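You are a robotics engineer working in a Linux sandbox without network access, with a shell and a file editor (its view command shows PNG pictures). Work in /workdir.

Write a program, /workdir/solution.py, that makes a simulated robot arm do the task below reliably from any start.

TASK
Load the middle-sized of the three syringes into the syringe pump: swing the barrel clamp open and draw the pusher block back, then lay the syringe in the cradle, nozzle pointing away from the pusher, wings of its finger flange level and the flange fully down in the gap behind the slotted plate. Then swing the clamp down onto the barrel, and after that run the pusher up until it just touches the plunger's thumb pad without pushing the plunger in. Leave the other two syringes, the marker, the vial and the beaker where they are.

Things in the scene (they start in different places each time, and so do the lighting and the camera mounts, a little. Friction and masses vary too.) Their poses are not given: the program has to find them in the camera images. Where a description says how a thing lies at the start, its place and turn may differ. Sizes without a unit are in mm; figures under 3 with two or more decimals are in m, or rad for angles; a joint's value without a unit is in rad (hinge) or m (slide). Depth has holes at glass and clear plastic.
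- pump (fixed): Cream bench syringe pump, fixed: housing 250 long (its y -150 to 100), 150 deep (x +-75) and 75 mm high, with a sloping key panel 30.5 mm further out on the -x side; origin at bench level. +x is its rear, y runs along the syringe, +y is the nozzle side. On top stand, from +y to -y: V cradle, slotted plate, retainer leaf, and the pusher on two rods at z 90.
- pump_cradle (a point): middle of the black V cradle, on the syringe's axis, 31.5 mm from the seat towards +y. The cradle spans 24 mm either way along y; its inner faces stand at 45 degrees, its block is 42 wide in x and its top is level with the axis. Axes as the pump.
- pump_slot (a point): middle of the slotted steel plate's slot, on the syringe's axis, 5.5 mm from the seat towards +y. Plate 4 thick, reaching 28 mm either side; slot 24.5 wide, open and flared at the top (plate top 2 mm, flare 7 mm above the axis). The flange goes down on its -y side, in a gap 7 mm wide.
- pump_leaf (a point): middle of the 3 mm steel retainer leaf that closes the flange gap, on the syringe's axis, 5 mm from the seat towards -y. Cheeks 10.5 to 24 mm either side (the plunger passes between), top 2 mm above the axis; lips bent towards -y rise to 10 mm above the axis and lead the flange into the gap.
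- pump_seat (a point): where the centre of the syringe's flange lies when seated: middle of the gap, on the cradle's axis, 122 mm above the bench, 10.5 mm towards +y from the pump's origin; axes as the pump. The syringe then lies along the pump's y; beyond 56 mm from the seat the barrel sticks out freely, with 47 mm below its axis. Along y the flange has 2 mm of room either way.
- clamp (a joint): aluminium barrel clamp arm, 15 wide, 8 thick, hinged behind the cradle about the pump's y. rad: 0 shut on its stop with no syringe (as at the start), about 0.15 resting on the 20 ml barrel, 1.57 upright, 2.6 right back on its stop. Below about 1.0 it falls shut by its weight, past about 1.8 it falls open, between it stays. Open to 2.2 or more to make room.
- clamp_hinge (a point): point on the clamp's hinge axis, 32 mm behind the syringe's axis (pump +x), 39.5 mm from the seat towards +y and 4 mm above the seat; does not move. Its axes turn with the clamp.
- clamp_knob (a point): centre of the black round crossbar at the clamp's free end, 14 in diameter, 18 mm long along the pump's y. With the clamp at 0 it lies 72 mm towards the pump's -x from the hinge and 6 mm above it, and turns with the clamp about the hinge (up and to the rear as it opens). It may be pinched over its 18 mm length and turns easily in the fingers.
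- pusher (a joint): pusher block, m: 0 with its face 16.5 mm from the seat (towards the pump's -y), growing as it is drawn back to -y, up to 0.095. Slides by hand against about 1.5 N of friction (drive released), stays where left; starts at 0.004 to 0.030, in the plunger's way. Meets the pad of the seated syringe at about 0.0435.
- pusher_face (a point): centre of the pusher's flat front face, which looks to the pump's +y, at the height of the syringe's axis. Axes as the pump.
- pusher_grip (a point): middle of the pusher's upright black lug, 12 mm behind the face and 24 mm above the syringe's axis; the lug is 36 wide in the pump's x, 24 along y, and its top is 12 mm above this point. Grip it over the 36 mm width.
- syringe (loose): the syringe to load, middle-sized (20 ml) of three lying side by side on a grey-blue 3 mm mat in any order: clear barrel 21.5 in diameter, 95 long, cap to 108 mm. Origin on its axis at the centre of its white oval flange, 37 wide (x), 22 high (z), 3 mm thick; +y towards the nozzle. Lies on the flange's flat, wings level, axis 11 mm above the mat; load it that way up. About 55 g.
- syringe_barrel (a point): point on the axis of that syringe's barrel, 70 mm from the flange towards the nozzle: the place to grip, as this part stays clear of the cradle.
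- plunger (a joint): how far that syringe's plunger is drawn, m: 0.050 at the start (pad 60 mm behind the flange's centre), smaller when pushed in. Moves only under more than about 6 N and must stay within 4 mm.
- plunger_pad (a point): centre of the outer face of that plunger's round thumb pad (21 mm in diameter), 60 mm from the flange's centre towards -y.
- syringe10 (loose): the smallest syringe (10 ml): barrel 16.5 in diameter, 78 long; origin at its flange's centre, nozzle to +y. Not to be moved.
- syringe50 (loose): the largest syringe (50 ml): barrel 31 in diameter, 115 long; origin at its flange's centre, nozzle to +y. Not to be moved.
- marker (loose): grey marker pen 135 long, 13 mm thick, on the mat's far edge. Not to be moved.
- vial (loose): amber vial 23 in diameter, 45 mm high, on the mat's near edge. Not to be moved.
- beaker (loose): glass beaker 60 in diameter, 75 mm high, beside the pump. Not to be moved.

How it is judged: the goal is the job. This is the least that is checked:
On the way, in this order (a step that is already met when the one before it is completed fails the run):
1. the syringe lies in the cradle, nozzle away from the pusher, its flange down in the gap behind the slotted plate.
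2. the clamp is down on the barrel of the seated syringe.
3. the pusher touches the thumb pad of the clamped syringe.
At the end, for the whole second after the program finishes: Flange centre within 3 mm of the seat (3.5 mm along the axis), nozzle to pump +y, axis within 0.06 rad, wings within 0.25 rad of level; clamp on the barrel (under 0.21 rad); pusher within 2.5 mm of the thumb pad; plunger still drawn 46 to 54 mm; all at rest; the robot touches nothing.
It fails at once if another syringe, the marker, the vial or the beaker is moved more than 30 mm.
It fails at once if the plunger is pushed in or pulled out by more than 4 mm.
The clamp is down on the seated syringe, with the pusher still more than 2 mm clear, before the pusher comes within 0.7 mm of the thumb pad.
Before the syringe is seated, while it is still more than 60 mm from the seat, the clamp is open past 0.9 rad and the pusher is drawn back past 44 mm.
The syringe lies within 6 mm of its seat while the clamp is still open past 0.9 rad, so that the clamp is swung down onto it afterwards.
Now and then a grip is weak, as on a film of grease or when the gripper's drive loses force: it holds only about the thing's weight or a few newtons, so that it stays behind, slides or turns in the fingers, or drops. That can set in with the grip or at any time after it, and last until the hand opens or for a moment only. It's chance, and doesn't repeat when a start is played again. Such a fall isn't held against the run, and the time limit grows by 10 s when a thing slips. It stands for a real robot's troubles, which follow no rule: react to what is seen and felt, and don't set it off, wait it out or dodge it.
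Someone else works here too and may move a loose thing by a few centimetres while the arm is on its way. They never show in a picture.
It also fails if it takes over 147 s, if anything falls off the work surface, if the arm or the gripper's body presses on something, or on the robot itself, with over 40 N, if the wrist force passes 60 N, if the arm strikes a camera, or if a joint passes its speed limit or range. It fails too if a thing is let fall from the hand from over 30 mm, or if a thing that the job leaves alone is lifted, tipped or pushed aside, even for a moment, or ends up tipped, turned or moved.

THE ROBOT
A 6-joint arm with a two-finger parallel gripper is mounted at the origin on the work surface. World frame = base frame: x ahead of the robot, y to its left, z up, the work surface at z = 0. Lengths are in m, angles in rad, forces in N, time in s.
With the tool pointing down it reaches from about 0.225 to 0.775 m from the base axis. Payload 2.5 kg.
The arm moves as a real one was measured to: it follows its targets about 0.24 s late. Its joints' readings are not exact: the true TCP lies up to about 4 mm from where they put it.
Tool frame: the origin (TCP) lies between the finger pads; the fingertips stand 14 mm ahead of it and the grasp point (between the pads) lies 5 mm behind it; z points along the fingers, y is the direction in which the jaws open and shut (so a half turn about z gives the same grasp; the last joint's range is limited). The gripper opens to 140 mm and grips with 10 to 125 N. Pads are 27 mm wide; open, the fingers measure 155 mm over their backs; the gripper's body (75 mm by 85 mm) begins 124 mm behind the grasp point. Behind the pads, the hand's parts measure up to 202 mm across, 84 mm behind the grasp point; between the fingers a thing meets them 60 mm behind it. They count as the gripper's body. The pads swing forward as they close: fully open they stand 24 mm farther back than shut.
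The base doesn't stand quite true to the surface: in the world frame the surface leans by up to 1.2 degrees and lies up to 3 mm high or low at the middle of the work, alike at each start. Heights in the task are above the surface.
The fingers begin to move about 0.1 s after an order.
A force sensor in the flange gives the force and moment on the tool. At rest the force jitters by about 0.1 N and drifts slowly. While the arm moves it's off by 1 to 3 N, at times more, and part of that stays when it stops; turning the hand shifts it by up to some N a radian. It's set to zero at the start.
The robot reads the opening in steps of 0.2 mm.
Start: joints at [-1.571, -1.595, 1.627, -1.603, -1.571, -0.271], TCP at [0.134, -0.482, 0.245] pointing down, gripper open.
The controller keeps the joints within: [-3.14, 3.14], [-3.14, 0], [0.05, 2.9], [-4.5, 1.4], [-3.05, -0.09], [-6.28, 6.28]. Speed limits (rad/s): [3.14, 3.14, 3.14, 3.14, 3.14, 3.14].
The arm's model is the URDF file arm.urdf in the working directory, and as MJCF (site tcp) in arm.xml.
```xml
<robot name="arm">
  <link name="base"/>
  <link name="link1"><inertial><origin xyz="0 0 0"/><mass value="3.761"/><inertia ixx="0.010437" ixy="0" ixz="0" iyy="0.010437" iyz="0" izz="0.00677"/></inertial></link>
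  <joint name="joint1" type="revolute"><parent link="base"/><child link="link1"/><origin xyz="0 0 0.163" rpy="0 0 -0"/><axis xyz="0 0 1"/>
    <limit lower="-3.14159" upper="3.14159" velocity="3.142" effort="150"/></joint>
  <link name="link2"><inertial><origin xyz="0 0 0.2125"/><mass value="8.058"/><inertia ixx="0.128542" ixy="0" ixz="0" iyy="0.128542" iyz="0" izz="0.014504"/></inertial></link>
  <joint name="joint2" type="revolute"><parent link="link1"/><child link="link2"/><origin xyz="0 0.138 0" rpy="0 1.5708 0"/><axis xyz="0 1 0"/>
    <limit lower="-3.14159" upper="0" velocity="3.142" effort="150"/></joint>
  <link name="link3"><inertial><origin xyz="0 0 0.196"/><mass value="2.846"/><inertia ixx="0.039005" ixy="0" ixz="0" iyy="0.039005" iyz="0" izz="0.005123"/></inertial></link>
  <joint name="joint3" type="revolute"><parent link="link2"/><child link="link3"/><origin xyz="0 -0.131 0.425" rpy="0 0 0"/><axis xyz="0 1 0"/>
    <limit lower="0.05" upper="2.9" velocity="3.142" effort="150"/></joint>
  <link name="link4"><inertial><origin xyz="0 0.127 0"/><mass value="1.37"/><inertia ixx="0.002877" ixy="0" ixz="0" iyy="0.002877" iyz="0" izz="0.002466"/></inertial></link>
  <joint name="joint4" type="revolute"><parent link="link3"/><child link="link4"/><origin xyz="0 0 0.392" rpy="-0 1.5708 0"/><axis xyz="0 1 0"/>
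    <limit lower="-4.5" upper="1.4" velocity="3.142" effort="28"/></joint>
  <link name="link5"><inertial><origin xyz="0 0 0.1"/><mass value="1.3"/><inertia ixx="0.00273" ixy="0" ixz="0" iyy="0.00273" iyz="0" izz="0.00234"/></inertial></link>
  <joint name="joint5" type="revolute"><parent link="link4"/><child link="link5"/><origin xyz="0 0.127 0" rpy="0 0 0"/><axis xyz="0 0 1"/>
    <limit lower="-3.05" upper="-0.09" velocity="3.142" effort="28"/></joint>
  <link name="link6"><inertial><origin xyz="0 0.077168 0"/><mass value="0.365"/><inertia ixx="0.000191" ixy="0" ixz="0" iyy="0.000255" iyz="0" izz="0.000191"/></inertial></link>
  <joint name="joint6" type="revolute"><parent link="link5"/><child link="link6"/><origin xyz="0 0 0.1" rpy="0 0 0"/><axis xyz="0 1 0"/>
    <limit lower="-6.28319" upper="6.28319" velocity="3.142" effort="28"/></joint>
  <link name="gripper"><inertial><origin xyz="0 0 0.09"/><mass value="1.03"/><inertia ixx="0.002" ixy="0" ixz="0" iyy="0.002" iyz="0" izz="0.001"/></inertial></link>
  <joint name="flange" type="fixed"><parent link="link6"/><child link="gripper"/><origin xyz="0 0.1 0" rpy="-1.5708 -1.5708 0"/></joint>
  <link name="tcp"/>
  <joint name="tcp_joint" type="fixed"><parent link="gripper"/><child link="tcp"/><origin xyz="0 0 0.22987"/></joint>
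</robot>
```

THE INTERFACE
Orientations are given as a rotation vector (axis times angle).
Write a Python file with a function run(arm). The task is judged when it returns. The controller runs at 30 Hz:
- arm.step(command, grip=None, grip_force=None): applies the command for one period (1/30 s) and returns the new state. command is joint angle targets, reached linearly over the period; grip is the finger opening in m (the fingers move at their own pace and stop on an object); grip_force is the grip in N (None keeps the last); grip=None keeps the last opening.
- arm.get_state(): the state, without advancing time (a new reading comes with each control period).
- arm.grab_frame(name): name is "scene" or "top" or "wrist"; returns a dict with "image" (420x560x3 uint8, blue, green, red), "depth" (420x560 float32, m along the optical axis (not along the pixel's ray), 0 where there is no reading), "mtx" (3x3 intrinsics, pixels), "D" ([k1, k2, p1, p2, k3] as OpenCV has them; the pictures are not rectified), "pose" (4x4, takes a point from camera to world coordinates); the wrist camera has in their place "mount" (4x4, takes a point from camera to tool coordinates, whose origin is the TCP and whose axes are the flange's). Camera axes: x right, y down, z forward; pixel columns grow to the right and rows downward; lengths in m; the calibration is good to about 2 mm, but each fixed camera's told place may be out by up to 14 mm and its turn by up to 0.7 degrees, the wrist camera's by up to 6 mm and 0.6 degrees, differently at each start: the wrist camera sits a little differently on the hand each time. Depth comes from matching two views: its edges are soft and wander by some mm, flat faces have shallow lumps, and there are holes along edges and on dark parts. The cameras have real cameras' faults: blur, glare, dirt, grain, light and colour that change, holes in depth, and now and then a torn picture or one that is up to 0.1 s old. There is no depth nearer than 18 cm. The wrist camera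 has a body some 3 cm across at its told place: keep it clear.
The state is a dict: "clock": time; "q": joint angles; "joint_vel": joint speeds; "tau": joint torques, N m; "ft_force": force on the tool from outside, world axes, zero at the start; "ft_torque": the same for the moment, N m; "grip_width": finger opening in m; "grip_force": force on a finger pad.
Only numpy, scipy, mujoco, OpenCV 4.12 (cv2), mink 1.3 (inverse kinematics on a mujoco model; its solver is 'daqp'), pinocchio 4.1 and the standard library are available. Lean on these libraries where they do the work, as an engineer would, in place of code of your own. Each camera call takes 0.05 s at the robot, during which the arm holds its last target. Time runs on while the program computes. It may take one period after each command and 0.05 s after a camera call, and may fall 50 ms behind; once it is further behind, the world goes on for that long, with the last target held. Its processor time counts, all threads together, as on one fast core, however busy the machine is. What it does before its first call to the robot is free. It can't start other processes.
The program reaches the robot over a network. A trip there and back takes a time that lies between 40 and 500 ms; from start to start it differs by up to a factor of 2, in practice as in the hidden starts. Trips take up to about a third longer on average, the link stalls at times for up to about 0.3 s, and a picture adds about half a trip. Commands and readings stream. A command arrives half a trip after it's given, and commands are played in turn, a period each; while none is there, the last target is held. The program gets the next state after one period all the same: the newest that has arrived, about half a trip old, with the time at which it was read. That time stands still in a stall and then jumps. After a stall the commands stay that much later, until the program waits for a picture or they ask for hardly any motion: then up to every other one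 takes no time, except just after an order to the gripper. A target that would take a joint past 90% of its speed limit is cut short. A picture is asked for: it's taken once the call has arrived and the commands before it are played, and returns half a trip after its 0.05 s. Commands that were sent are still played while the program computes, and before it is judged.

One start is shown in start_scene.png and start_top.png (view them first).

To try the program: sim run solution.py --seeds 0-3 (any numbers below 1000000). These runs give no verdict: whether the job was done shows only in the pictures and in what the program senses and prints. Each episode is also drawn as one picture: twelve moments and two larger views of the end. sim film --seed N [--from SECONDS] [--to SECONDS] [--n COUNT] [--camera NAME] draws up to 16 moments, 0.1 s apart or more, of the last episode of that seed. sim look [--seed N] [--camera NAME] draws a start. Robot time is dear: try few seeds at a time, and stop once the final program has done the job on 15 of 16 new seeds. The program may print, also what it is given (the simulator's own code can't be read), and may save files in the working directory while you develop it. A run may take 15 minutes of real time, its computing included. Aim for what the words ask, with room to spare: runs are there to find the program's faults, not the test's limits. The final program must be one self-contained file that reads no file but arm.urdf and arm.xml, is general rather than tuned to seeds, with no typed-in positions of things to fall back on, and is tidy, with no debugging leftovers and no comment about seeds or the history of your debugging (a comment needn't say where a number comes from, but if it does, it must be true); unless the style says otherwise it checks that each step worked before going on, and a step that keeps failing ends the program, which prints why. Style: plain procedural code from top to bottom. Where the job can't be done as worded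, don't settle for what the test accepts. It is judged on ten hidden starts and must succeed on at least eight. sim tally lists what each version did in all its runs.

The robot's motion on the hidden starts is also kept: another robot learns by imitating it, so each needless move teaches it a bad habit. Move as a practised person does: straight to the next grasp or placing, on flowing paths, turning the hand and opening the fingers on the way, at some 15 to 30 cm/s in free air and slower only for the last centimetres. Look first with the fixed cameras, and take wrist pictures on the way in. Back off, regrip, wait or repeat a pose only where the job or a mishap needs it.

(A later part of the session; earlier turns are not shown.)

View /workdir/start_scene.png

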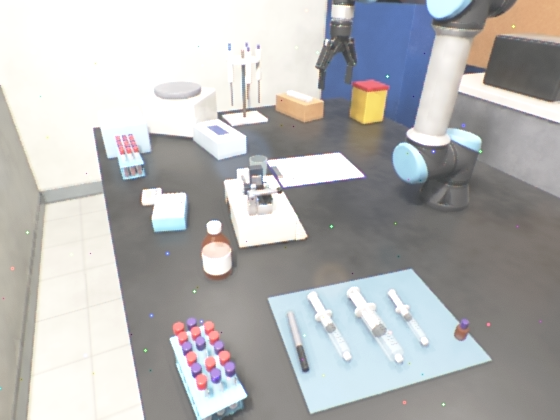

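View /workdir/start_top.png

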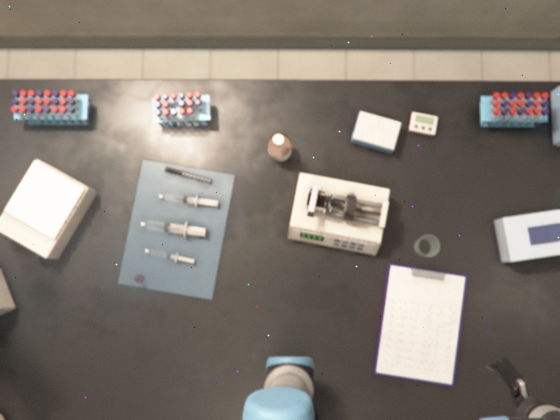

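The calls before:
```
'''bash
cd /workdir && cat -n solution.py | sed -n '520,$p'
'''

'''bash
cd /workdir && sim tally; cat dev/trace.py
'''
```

```text
   520	    robot["opening"] = opening
   521	    follow(robot, path[clear:])
   522	
   523	
   524	def close_on(robot, width, force):
   525	    """Close the fingers once the arm has caught up; True if they stopped on something this wide."""
   526	    dwell(robot, 0.3)
   527	    robot["opening"], robot["grip"] = 0, force
   528	    readings = {}
   529	    for _ in range(round(2.5 / PERIOD)):
   530	        command(robot)
   531	        readings[robot["state"]["clock"]] = finger_gap(robot)
   532	        recent = list(readings.values())[-3:]
   533	        if len(recent) == 3 and np.ptp(recent) < 0.5 and recent[-1] < width + CLEARANCE / 2:
   534	            break
   535	    return holds(robot, width)
   536	
   537	
   538	def let_go(robot, width):
   539	    """Open the fingers once the arm has caught up; True if they held this width until then."""
   540	    dwell(robot, 0.4)
   541	    held = holds(robot, width)
   542	    robot["opening"] = width + CLEARANCE
   543	    dwell(robot, 0.1)
   544	    return held
   545	
   546	
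   547	# ---------------------------------------------------------------- the cameras
   548	
   549	def make_view(robot, frame, camera):
   550	    """A depth picture as world points; `points` leaves out holes and the soft edges' strays."""
   551	    depth, lens = frame["depth"], frame["mtx"].tobytes()
   552	    if lens not in robot["rays"]:
   553	        pixels = np.indices(depth.shape, np.float32)[::-1].reshape(2, -1).T[:, None].copy()
   554	        flat = cv2.undistortPoints(pixels, frame["mtx"], np.array(frame["D"])).reshape(*depth.shape, 2)
   555	        robot["rays"][lens] = np.dstack([flat, np.ones_like(depth)])
   556	    grid = (robot["rays"][lens] * depth[..., None]) @ camera[:3, :3].T + camera[:3, 3]
   557	    hole = depth <= 0
   558	    nearest = cv2.erode(np.float32(np.where(hole, 9, depth)), np.ones((3, 3)))
   559	    return {"grid": grid, "hole": hole, "points": grid[~hole & (depth - nearest < 0.02 * depth)],
   560	            "camera": camera, "mtx": frame["mtx"], "D": np.array(frame["D"])}
   561	
   562	
   563	def top_view(robot):
   564	    frame = robot["arm"].grab_frame("top")
   565	    return make_view(robot, frame, frame["pose"])
   566	
   567	
   568	def wrist_view(robot, calibrate=False):
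   569	    """A wrist picture with the arm at rest. The empty fingers in it can correct the camera's mount."""
   570	    dwell(robot, 0.57)
   571	    for _ in range(TRIES):
   572	        frame = robot["arm"].grab_frame("wrist")
   573	        robot["state"] = robot["arm"].get_state()
   574	        if np.abs(robot["state"]["joint_vel"]).max() < 0.012:
   575	            break
   576	    tool = tool_pose(robot["state"]["q"])
   577	    if calibrate:
   578	        error = measure_mount_error(make_view(robot, frame, frame["mount"])["points"] / MM, finger_gap(robot))
   579	        if error is not None:
   580	            robot["mount_errors"].append(error)
   581	    error = np.mean(robot["mount_errors"] or [np.zeros(3)], axis=0)
   582	    return {**make_view(robot, frame, tool @ offset(*-error) @ frame["mount"]), "tool": tool}
   583	
   584	
   585	def look_at_pump(robot, pump, first=False):
   586	    """Bring `pump` up to date from a wrist picture, and return the picture."""
   587	    for _ in range(TRIES):
   588	        view = wrist_view(robot, calibrate=first)
   589	        pose = spot_pump(view, pump["pose"] @ offset(z=-SEAT_HEIGHT), 220) if first else pump["pose"]
   590	        seen = None if pose is None else measure_pump(view, pose)
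   591	        if seen is not None and robot["mount_errors"]:
   592	            pump.update(seen)
   593	            return view
   594	    raise StepFailed("the wrist camera cannot make out the pump and the fingers")
   595	
   596	
   597	def survey(robot):
   598	    """Rough poses of the pump and of the 20 ml syringe, from the top camera."""
   599	    for _ in range(TRIES):
   600	        view = top_view(robot)
   601	        bench = bench_under(view, MID_REACH)
   602	        pump = spot_pump(view, bench, 600)
   603	        syringes = spot_syringes(view, bench @ offset(z=14), 600, 0.45)
   604	        if pump is not None and syringes:
   605	            return pump, syringes[0][1]
   606	    raise StepFailed("the top camera shows no pump or no 20 ml syringe")
   607	
   608	
   609	# ---------------------------------------------------------------- clamp and pusher
   610	
   611	def knob_grasp(pump, angle, yaw):
   612	    x, y, z = HINGE + clamp_turn(angle) @ KNOB_FROM_HINGE
   613	    return pump["pose"] @ hand(x, y, z + 1, yaw)
   614	
   615	
   616	def lug_grasp(pump, pusher, yaw):
   617	    return pump["pose"] @ hand(0, -28.5 - pusher, 25, yaw)
   618	
   619	
   620	def swing_clamp(robot, pump, goal, yaw):
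   621	    """From above the knob: pinch it and carry it round to `goal`. True if it stayed in the fingers."""
   622	    start = pump["clamp"]
   623	    if start is None:
   624	        return False
   625	    grasp = knob_grasp(pump, start, yaw)
   626	    swung = (glide(robot, [(raised(grasp, 30), BRISK), (grasp, NEAR)], no_bump(robot))
   627	             and close_on(robot, KNOB_LENGTH, LIGHT_GRIP))
   628	    if swung:
   629	        seconds = abs(goal - start) * np.linalg.norm(KNOB_FROM_HINGE) * MM / NEAR
   630	        angles = smooth(np.linspace(start, goal, int(seconds / PERIOD) + 2), 0.7)
   631	        path = np.array([to_coordinates(knob_grasp(pump, angle, yaw), robot["at"][5]) for angle in angles])
   632	        # The arm's lag would cut inside the arc, so aim that much outside it.
   633	        outward = path[:, :3] - (pump["pose"] @ offset(*HINGE))[:3, 3]
   634	        path[:, :3] += outward * (np.gradient(angles, PERIOD)[:, None] * LAG_SPREAD) ** 2 / 2
   635	        swung = follow(robot, path, lambda: holds(robot, KNOB_LENGTH))
   636	    return let_go(robot, KNOB_LENGTH) and swung
   637	
   638	
   639	def slide_pusher(robot, pump, stages, yaw):
   640	    """At the lug: grip it and slide it through `stages` (travel, speed). True if it stayed gripped."""
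   641	    slid = close_on(robot, LUG_WIDTH, LIGHT_GRIP) and glide(
   642	        robot, [(lug_grasp(pump, goal, yaw), speed) for goal, speed in stages], lambda: holds(robot, LUG_WIDTH))
   643	    return let_go(robot, LUG_WIDTH) and slid
   644	
   645	
   646	def legs_to_lug(pump, yaw):
   647	    grasp = lug_grasp(pump, pump["pusher"], yaw)
   648	    return [(raised(grasp, 42), FAST), (grasp, NEAR)]
   649	
   650	
   651	def open_clamp(robot, pump):
   652	    """From above the knob, with `pump` just seen."""
   653	    for _ in range(TRIES):
   654	        if (pump["clamp"] or 0) > 2.3:
   655	            return
   656	        if swing_clamp(robot, pump, CLAMP_OPEN, 0.0):
   657	            pump["clamp"] = CLAMP_BACK_STOP
   658	            return
   659	        print("The clamp's knob got away; looking again.")
   660	        travel(robot, pump, [(pump["pose"] @ hand(-30, HINGE[1], 120, 0), FAST)], KNOB_LENGTH + CLEARANCE)
   661	        look_at_pump(robot, pump)
   662	    raise StepFailed("the clamp would not swing open")
   663	
   664	
   665	def draw_pusher_back(robot, pump, yaw):
   666	    for _ in range(TRIES):
   667	        if pump["pusher"] is not None:
   668	            if pump["pusher"] > PUSHER_BACK - 15:
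   669	                return
   670	            travel(robot, pump, legs_to_lug(pump, yaw), LUG_WIDTH + CLEARANCE)
   671	            if slide_pusher(robot, pump, [(PUSHER_BACK, NEAR)], yaw):
   672	                pump["pusher"] = PUSHER_BACK
   673	                return
   674	        print("The pusher's lug got away; looking again.")
   675	        lookout = pump["pose"] @ hand(0, -30 - 85 * np.sign(yaw), 110, yaw)
   676	        travel(robot, pump, [(lookout, FAST)], LUG_WIDTH + CLEARANCE)
   677	        look_at_pump(robot, pump)
   678	    raise StepFailed("the pusher would not draw back")
   679	
   680	
   681	def look_from_lug(robot, pump, pusher):
   682	    """Go above the lug and a little behind it, where the camera sees pusher, syringe and clamp."""
   683	    travel(robot, pump, [(pump["pose"] @ hand(0, -34 - pusher, 88, np.pi / 2), FAST)], LUG_WIDTH + CLEARANCE)
   684	    return look_at_pump(robot, pump)
   685	
   686	
   687	def clamp_is_down(pump):
   688	    return pump["clamp"] is not None and pump["clamp"] < 0.19
   689	
   690	
   691	def shut_clamp(robot, pump):
   692	    """From above the open knob. Returns the picture that shows the clamp on the barrel."""
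   693	    for _ in range(TRIES):
   694	        if clamp_is_down(pump) or swing_clamp(robot, pump, CLAMP_SHUT, np.pi):
   695	            view = look_from_lug(robot, pump, pump["pusher"] or PUSHER_BACK)
   696	            if clamp_is_down(pump):
   697	                return view
   698	        print("The clamp is not down on the barrel; looking again.")
   699	        travel(robot, pump, [(pump["pose"] @ hand(110, HINGE[1], 120, np.pi), FAST)], KNOB_LENGTH + CLEARANCE)
   700	        look_at_pump(robot, pump)
   701	    raise StepFailed("the clamp would not come down on the barrel")
   702	
   703	
   704	def seated_syringe(view, pump):
   705	    """The syringe's pose if it is seen to lie in the cradle with its flange in the gap, else None."""
   706	    syringe = measure_syringe(view, pump["pose"] @ offset(y=FLANGE_AIM), pump, (4, 2.5, 2))
   707	    if syringe is None:
   708	        return None
   709	    x, y, z = local_mm(syringe[:3, 3], pump["pose"])
   710	    skew = np.linalg.norm(np.cross(syringe[:3, 1], pump["pose"][:3, 1]))
   711	    return syringe if np.hypot(x, z) < 2 and abs(y) < 3.2 and skew < 0.04 else None
   712	
   713	
   714	def run_pusher_up(robot, pump, view):
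   715	    """Close the gap that `view` shows between pusher and pad, and look again on the way out."""
   716	    for tries_left in range(TRIES, -1, -1):
   717	        syringe = seated_syringe(view, pump)
   718	        if syringe is None or pump["pusher"] is None:
   719	            view = look_at_pump(robot, pump)
   720	            continue
   721	        place, shift = local_mm(syringe[:3, 3], pump["pose"])[1], measure_plunger_shift(view, syringe)
   722	        contact = PAD_CONTACT - place - shift
   723	        if pump["pusher"] < contact + 0.2:
   724	            if shift:
   725	                print(f"Note: the plunger has been moved {shift:+.1f} mm towards the nozzle.")
   726	            return
   727	        if tries_left:
   728	            # The arm's give takes up the first of this, and the flange's play in its gap the rest.
   729	            goal = contact - 0.8 - max(GAP_PLAY - place, 0) / 4
   730	            if glide(robot, legs_to_lug(pump, np.pi / 2), no_bump(robot)):
   731	                slide_pusher(robot, pump, [(min(goal + 5, pump["pusher"]), SLOW), (goal, CREEP)], np.pi / 2)
   732	            view = look_from_lug(robot, pump, goal + 10)
   733	    raise StepFailed("the pusher is not seen to touch the pad of the seated syringe")
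   734	
   735	
   736	# ---------------------------------------------------------------- the syringe
   737	
   738	def barrel_grasp(syringe, along=BARREL_GRIPS[0]):
   739	    """Fingertips just below the axis, and the camera over the flange."""
   740	    return syringe @ hand(0, along, BARREL_DEPTH, -np.pi / 2)
   741	
   742	
   743	def rolled(syringe, angle):
   744	    return syringe @ make_pose(rotvec=(0, angle, 0))
   745	
   746	
   747	def roll_of(syringe, up):
   748	    return np.arctan2(-syringe[:3, 0] @ up, syringe[:3, 2] @ up)
   749	
   750	
   751	def levelled(syringe, up):
   752	    """The pose turned about the syringe's axis to set the wings square to `up`."""
   753	    return rolled(syringe, -roll_of(syringe, up))
   754	
   755	
   756	def roll_by_scale(view, syringe, up):
   757	    """The syringe's roll, telling upright from upside down by the scale, whose lines are 6 mm apart."""
   758	    roll = (roll_of(syringe, up) + np.pi / 2) % np.pi - np.pi / 2
   759	    local = local_mm(view["points"], levelled(syringe, up))
   760	    local = local[inside(local, (-13, 13), (15, 81), (0, 13))]
   761	    x, y, z = local[span(np.hypot(local[:, 0], local[:, 2]), 9, 12.5) < 0].T
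   762	    scale_shows = abs(np.exp(2j * np.pi * y / 6).sum()) > 20
   763	    if scale_shows and np.cos(np.arctan2(x.mean(), z.mean()) - roll) > 0:
   764	        return roll
   765	    return roll - np.copysign(np.pi, roll)
   766	
   767	
   768	def hand_clears_pump(grasp, pump):
   769	    """Whether the hand, opened for the barrel, fits at `grasp`; it widens behind the pads."""
   770	    x, share, z = np.meshgrid([-13.5, 0, 13.5], [-1, -0.75, -0.5, 0.5, 0.75, 1], np.arange(13.5, -150, -8))
   771	    half_width = (BARREL_DIAMETER + CLEARANCE) / 2 + 7.5 + np.clip(-0.55 * (z + 10), 0, 45)
   772	    outline = np.stack([x * np.where(z < -115, 3, 1), share * half_width, z], axis=-1).reshape(-1, 3)
   773	    return room_from_pump(outline * MM @ grasp[:3, :3].T + grasp[:3, 3], pump).min() > 0.8
   774	
   775	
   776	def find_syringe(view, pump, around, reach):
   777	    """The syringe's levelled pose near the point `around`: on the bench, on or against the pump, or None."""
   778	    bench = bench_under(view, around)
   779	    for height in (12, SEAT_HEIGHT + 6, DECK_HEIGHT + 11, 48, 105):
   780	        for _, rough in spot_syringes(view, bench @ offset(z=height), reach, 0.22)[:3]:
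   781	            syringe = measure_syringe(view, rough, pump)
   782	            if syringe is not None:
   783	                return levelled(syringe, pump["pose"][:3, 2])
   784	    return None
   785	
   786	
   787	def look_at_syringe(robot, pump, rough):
   788	    """Go above the syringe's rough pose and look. Returns the picture, and the pose or None."""
   789	    hover = raised(barrel_grasp(rough), 70)
   790	    cruise = pump["pose"][2, 3] + CRUISE * MM
   791	    if inside(local_mm(hover[None, :3, 3], pump["pose"]), (-140, 140), (-200, 115), (-200, 200))[0]:
   792	        hover[2, 3] = max(hover[2, 3], cruise)
   793	    over = hover.copy()
   794	    over[:3, 3] += 0.3 * (robot["at"][:3] - hover[:3, 3])
   795	    over[2, 3] = max(hover[2, 3], cruise)
   796	    if is_over(robot, hover):
   797	        robot["opening"] = BARREL_DIAMETER + CLEARANCE
   798	        glide(robot, [(raised(here(robot), max(hover[2, 3] - robot["at"][2], 0) / MM), BRISK), (hover, BRISK)])
   799	    else:
   800	        travel(robot, pump, [(over, FAST), (hover, BRISK)], BARREL_DIAMETER + CLEARANCE)
   801	    for _ in range(2):
   802	        view = wrist_view(robot, calibrate=True)
   803	        syringe = find_syringe(view, pump, rough[:3, 3], 170)
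   804	        if syringe is not None:
   805	            break
   806	    return view, syringe
   807	
   808	
   809	def search(robot, pump, places):
   810	    """Look down on each of `places` from high up, with both cameras. Returns the syringe's rough pose."""
   811	    for place in places:
   812	        lookout = offset(yaw=robot["at"][5]) @ DOWN
   813	        lookout[:3, 3] = (*place[:2], pump["pose"][2, 3] + 0.19) - 0.085 * lookout[:3, 0]
   814	        travel(robot, pump, [(lookout, FAST)], BARREL_DIAMETER + CLEARANCE)
   815	        syringe = find_syringe(wrist_view(robot), pump, place, 330)
   816	        if syringe is not None:
   817	            return syringe
   818	        view = top_view(robot)
   819	        for _, rough in spot_syringes(view, bench_under(view, MID_REACH) @ offset(z=12), 600, 0.5):
   820	            return rough
   821	    raise StepFailed("the syringe is nowhere to be seen")
   822	
   823	
   824	def pick_up(robot, pump, view, syringe):
   825	    """Take the first barrel grasp with room for the fingers; True if the barrel is firmly held."""
   826	    for grasp in (raised(barrel_grasp(syringe, along), higher) for higher in (0, 1.5, 3.5) for along in BARREL_GRIPS):
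   827	        local = local_mm(view["points"], grasp)
   828	        local[:, 1] = np.abs(local[:, 1])
   829	        in_the_way = inside(local, (-15, 15), (13, (BARREL_DIAMETER + CLEARANCE) / 2 + 9), (-40, 14.5))
   830	        if in_the_way.sum() < 25 and hand_clears_pump(grasp, pump):
   831	            legs = [(grasp @ offset(z=-45), BRISK), (grasp @ offset(z=-10), NEAR), (grasp, SLOW)]
   832	            return (glide(robot, legs, no_bump(robot)) and close_on(robot, BARREL_DIAMETER, FIRM_GRIP)
   833	                    and holds_syringe_firmly(robot))
   834	    raise StepFailed("there is no room for the fingers beside the syringe's barrel")
   835	
   836	
   837	def carrying_legs(robot, pump, goal):
   838	    """Up to the height of `goal` and over to it, the plunger sweeping round by the pump's front."""
   839	    pointing = [pump["pose"][:3, :3].T @ pose[:3, 0] for pose in (here(robot), goal)]
   840	    before, after = ((np.arctan2(y, x) - 0.5) % (2 * np.pi) for x, y, _ in pointing)
   841	    start = robot["at"]
   842	    way = to_coordinates(goal, start[5] + after - before) - start
   843	    early, late = (to_pose(start + way * [share, share, 1, share, share, share]) for share in (0.25, 0.65))
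   844	    return [(raised(here(robot), np.clip(way[2] / MM, 0, 50)), BRISK), (early, FAST), (late, FAST), (goal, FAST)]
   845	
   846	
   847	def grip_as_seen(view, pump):
   848	    """The tool's pose in the held syringe's frame, or None if it has turned too far in the fingers."""
   849	    usual = barrel_grasp(np.eye(4))
   850	    for droop in (0, 0.2, 0.4):
   851	        turned = offset(z=BARREL_DEPTH) @ make_pose(rotvec=(0, droop, 0)) @ offset(z=-BARREL_DEPTH)
   852	        syringe = measure_syringe(view, view["tool"] @ np.linalg.inv(usual @ turned), pump)
   853	        if syringe is not None:
   854	            grip = np.linalg.inv(levelled(syringe, -view["tool"][:3, 2])) @ view["tool"]
   855	            return grip if abs(grip[1, 2]) < 0.45 else None
   856	    return None
   857	
   858	
   859	def bring_above_seat(robot, pump):
   860	    """Carry the syringe to the pump. Returns the grip as seen there, or None after a slip."""
   861	    arrive = barrel_grasp(pump["pose"] @ offset(0, 28, 62))
   862	    hover = barrel_grasp(pump["pose"] @ offset(0, FLANGE_AIM, 36))
   863	    for _ in range(TRIES):
   864	        legs = [*carrying_legs(robot, pump, arrive), (hover, NEAR)]
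   865	        arrived = glide(robot, legs, lambda: holds_syringe_firmly(robot))
   866	        if not holds(robot, BARREL_DIAMETER):
   867	            return None
   868	        grip = grip_as_seen(look_at_pump(robot, pump) if arrived else wrist_view(robot), pump)
   869	        if grip is None and arrived and holds(robot, BARREL_DIAMETER):
   870	            grip = grip_as_seen(look_at_pump(robot, pump), pump)
   871	        if grip is None or not holds(robot, BARREL_DIAMETER):
   872	            return None
   873	        if arrived:
   874	            return grip if hand_clears_pump(pump["pose"] @ offset(y=FLANGE_AIM) @ grip, pump) else None
   875	        if not holds_syringe_firmly(robot):
   876	            return None
   877	    return None
   878	
   879	
   880	def put_back(robot, pump, grasp):
   881	    """Lay a slipping syringe down at `grasp` on the mat; True if it stayed in the fingers until then.
   882	
   883	    From afar it may hang from the fingers. The hand then comes in tilted and on a flat slope, so that
   884	    the thumb pad trails over the mat and the syringe levels out without a push on its plunger.
   885	    """
   886	    legs = [(grasp @ offset(z=-3), SLOW)]
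   887	    if not is_over(robot, grasp):
   888	        slope = ((185, 170, 0.8), (175, 138, 0.8), (110, 116, 0.75), (35, 87, 0.2), (4, 35, 0), (0, 9, 0))
   889	        start, *rest = (grasp @ offset(back, 0, -up) @ make_pose(rotvec=(0, tilt, 0)) for back, up, tilt in slope)
   890	        legs = [*carrying_legs(robot, pump, start), *((pose, NEAR) for pose in rest)]
   891	    glide(robot, legs, lambda: holds(robot, BARREL_DIAMETER))
   892	    return let_go(robot, BARREL_DIAMETER)
   893	
   894	
   895	def lay_in(robot, pump, grip):
   896	    """Lower the syringe, gripped as seen, into the seat and let go."""
   897	    # Should it fall now, fingers that can shut no further pass beside it and do not press on it.
   898	    robot["opening"] = BARREL_DIAMETER - 1.9
   899	    legs = [(pump["pose"] @ offset(0, FLANGE_AIM, height) @ grip, speed)
   900	            for height, speed in ((28, SLOW), (12, SLOW), (0.3, 0.7 * SLOW))]
   901	    glide(robot, legs, no_bump(robot))
   902	    let_go(robot, BARREL_DIAMETER)
   903	
   904	
   905	def roll_upright(robot, pump, syringe, roll):
   906	    """Turn the seated syringe back by `roll`, in as many grips as it takes, leaning to the pump's front."""
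   907	    def grasp(tilt, lift=0.0):
   908	        return barrel_grasp(rolled(levelled(syringe, pump["pose"][:3, 2]) @ offset(z=lift), tilt))
   909	
   910	    grips = int(np.ceil(abs(roll) / 1.3))
   911	    turn = -roll / grips
   912	    tilts = min(0.25 - abs(turn) / 2, 0) + np.linspace(-turn / 2, turn / 2, 7)
   913	    travel(robot, pump, [(grasp(0, CRUISE), FAST), (grasp(tilts[0]) @ offset(z=-55), BRISK)],
   914	           BARREL_DIAMETER + CLEARANCE)
   915	    for _ in range(grips):
   916	        glide(robot, [(grasp(tilts[0]), SLOW)])
   917	        if close_on(robot, BARREL_DIAMETER, FIRM_GRIP):
   918	            glide(robot, [*((grasp(tilt, 1.5), SLOW) for tilt in tilts[1:-1]), (grasp(tilts[-1]), SLOW)])
   919	        let_go(robot, BARREL_DIAMETER)
   920	    glide(robot, [(here(robot) @ offset(z=-55), NEAR)])
   921	
   922	
   923	def check_seating(robot, pump, may_have_tumbled):
   924	    """Look from above the open clamp's knob, and set the syringe upright. Returns the picture and if seated."""
   925	    up = pump["pose"][:3, 2]
   926	    for _ in range(TRIES):
   927	        lookout = raised(knob_grasp(pump, CLAMP_BACK_STOP, np.pi), 52)
   928	        travel(robot, pump, [(lookout, FAST)], KNOB_LENGTH + CLEARANCE)
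   929	        for _ in range(2):
   930	            view = look_at_pump(robot, pump)
   931	            syringe = seated_syringe(view, pump)
   932	            if syringe is not None:
   933	                break
   934	        else:
   935	            return view, False
   936	        roll = roll_by_scale(view, syringe, up) if may_have_tumbled else roll_of(syringe, up)
   937	        if abs(roll) < 0.15:
   938	            return view, True
   939	        print(f"The syringe lies rolled by {roll:.2f} rad; turning it.")
   940	        roll_upright(robot, pump, syringe, roll)
   941	    raise StepFailed("the syringe could not be turned upright")
   942	
   943	
   944	def load_syringe(robot, pump, rough):
   945	    """Get the syringe into its seat, from wherever it lies or falls. Ends above the open clamp's knob."""
   946	    other_places = [pump["pose"][:3, 3], rough[:3, 3]]
   947	    mat_grasp = None
   948	    for attempt in range(TRIES + 1):
   949	        view, syringe = look_at_syringe(robot, pump, rough)
   950	        if syringe is None:
   951	            print("The syringe is not where it was expected; searching.")
   952	            rough = search(robot, pump, [rough[:3, 3], *other_places])
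   953	            continue
   954	        rough = syringe
   955	        if not pick_up(robot, pump, view, syringe):
   956	            print("No firm grip on the barrel; trying again.")
   957	            let_go(robot, BARREL_DIAMETER)
   958	            continue
   959	        grasp = here(robot)
   960	        if mat_grasp is None:
   961	            mat_grasp, mat_pose = grasp, syringe
   962	
   963	        grip = bring_above_seat(robot, pump)
   964	        if grip is None:
   965	            print("The syringe slipped in the fingers.")
   966	            if holds(robot, BARREL_DIAMETER) and put_back(robot, pump, mat_grasp):
   967	                rough = mat_pose
   968	            elif not is_over(robot, grasp):
   969	                fell_at = tool_pose(robot["last_holding"])[:3, 3]
   970	                rough = search(robot, pump, [fell_at, *other_places])
   971	            continue
   972	        if (pump["clamp"] or CLAMP_BACK_STOP) < 2.2 or (pump["pusher"] or PUSHER_BACK) < PAD_CONTACT + 5:
   973	            put_back(robot, pump, mat_grasp)
   974	            raise StepFailed("the clamp or the pusher is in the syringe's way again")
   975	
   976	        lay_in(robot, pump, grip)
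   977	        view, seated = check_seating(robot, pump, may_have_tumbled=attempt > 0)
   978	        if seated:
   979	            return
   980	        print("The syringe is not down in its seat; taking it again.")
   981	        rough = find_syringe(view, pump, pump["pose"][:3, 3], 250)
   982	        if rough is None:
   983	            rough = search(robot, pump, other_places)
   984	    raise StepFailed("the syringe could not be laid in its seat")
   985	
   986	
   987	# ---------------------------------------------------------------- the job
   988	
   989	def run(arm):
   990	    state = arm.get_state()
   991	    robot = {"arm": arm, "state": state, "joints": state["q"], "at": to_coordinates(tool_pose(state["q"]), 0),
   992	             "opening": KNOB_LENGTH + CLEARANCE, "grip": FIRM_GRIP, "rays": {}, "mount_errors": []}
   993	    try:
   994	        rough_pump, syringe = survey(robot)
   995	        pump = {"pose": rough_pump, "clamp": None, "pusher": None}
   996	        follow(robot, timed_path(robot, [(rough_pump @ hand(-44, 36, 80, 0), FAST)], blend=0.8))
   997	        look_at_pump(robot, pump, first=True)
   998	        # The pump, now seen from close by, shows how far out the top camera is.
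   999	        syringe = make_pose(pump["pose"][:3, 3] - rough_pump[:3, 3]) @ syringe
  1000	
  1001	        open_clamp(robot, pump)
  1002	        # The lug is gripped with the hand already turned the way the syringe will need.
  1003	        same_way = syringe[:3, 1] @ pump["pose"][:3, 1] > 0
  1004	        draw_pusher_back(robot, pump, -np.pi / 2 if same_way else np.pi / 2)
  1005	        load_syringe(robot, pump, syringe)
  1006	        view = shut_clamp(robot, pump)
  1007	        run_pusher_up(robot, pump, view)
  1008	        print("Done: the syringe is seated and clamped, and the pusher touches its pad.")
  1009	    except StepFailed as reason:
  1010	        print(f"Stopped: {reason}.")
```

```text
version 1, dev/cap0.py: 2 runs, on seeds 0-1; peak wrist force 0 N, highest fall 0 mm, largest shift of a thing to be left alone 0 mm
version 2, dev/cap1.py: 2 runs, on seeds 0-1; peak wrist force 1 N, highest fall 0 mm, largest shift of a thing to be left alone 0 mm
version 3, dev/cap0.py: 10 runs, on seeds 2-11; peak wrist force 0 N, highest fall 0 mm, largest shift of a thing to be left alone 0 mm
version 4, dev/touch.py: 3 runs, on seeds 12-14; peak wrist force 46 N, highest fall 0 mm, largest shift of a thing to be left alone 0 mm
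version 5, dev/trace.py: 6 runs, on seeds 1-2; peak wrist force 55 N, highest fall 0 mm, largest shift of a thing to be left alone 0 mm
version 6, dev/trace.py: 8 runs, on seeds 2-8; peak wrist force 20 N, highest fall 1 mm, largest shift of a thing to be left alone 0 mm
version 7, dev/fault.py: 4 runs, on seeds 3,5-6,8; peak wrist force 60 N, highest fall 92 mm, largest shift of a thing to be left alone 34 mm
version 8, dev/fault.py: 4 runs, on seeds 3,5-6,8; peak wrist force 19 N, highest fall 36 mm, largest shift of a thing to be left alone 5 mm
version 9, dev/fault.py: 4 runs, on seeds 0,2,4,6; peak wrist force 21 N, highest fall 32 mm, largest shift of a thing to be left alone 0 mm
version 10, dev/trace.py: 4 runs, on seeds 20-23; peak wrist force 20 N, highest fall 0 mm, largest shift of a thing to be left alone 0 mm
The program as it stands hasn't run.
# dev harness: runs solution.py unchanged, recording frames and states
import sys, pickle, traceback, numpy as np
sys.path.insert(0,'/workdir')
import solution as S
from scipy.spatial.transform import Rotation as R
np.set_printoptions(suppress=True,linewidth=200)
FAULT=globals().get('FAULT')
class Rec:
    def __init__(s,a): s.a=a; s.log=[]; s.frames=[]; s.hook=None
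    def step(s,q,g=None,f=None):
        if s.hook: g,f=s.hook(g,f)
        st=s.a.step(q,g,f); s.log.append((np.array(q),g,f,st)); return st
    def get_state(s): return s.a.get_state()
    def grab_frame(s,n):
        f=s.a.grab_frame(n); s.frames.append((n,f,s.a.get_state(),len(s.log))); return f
def run(arm,setup=None):
    r=Rec(arm); tag=int(abs(arm.get_state()['joint_vel'][0])*1e8); print('tag',tag)
    P=S.print=lambda *a: print(f"[{arm.get_state()['clock']:.1f}]",*a)
    rd=lambda v,n=2: None if v is None else round(float(v),n)
    def wrap(name,fn):
        o=getattr(S,name)
        def w(*a,**k):
            x=o(*a,**k); fn(x,*a); return x
        setattr(S,name,w)
    def ms(x,view,pose,pump,*g):
        if x is None: return
        E=np.linalg.inv(pump['pose'])@x
        if abs(E[:3,3]).max()<.06: P('  syr/pump',(E[:3,3]*1e3).round(2),R.from_matrix(E[:3,:3]).as_rotvec().round(3),'clamp',rd(pump['clamp'],3),'pusher',rd(pump['pusher']),'gap',rd((pump['pusher'] or 0)-43.5+E[1,3]*1e3))
    wrap('measure_syringe',ms)
    wrap('measure_plunger_shift',lambda x,*a:x and P('  SHIFT',x))
    wrap('lay_in',lambda x,rb,pump,g:P('  grip',(g[:3,3]*1e3).round(1),R.from_matrix((g@np.linalg.inv(S.barrel_grasp(np.eye(4))))[:3,:3]).as_rotvec().round(3)))
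    wrap('look_at_syringe',lambda x,rb,pump,ro:P('  moved',None if x[1] is None else (S.local_mm(x[1][:3,3],ro).round(0),np.degrees(R.from_matrix((np.linalg.inv(ro)@x[1])[:3,:3]).as_rotvec()).round(0))))
    if setup: setup(r,S)
    try: S.run(r)
    except Exception: print(traceback.format_exc())
    print('pics',len(r.frames))
    pickle.dump({'log':r.log,'frames':r.frames},open(f'/workdir/data/run_{tag}.pkl','wb'))
```

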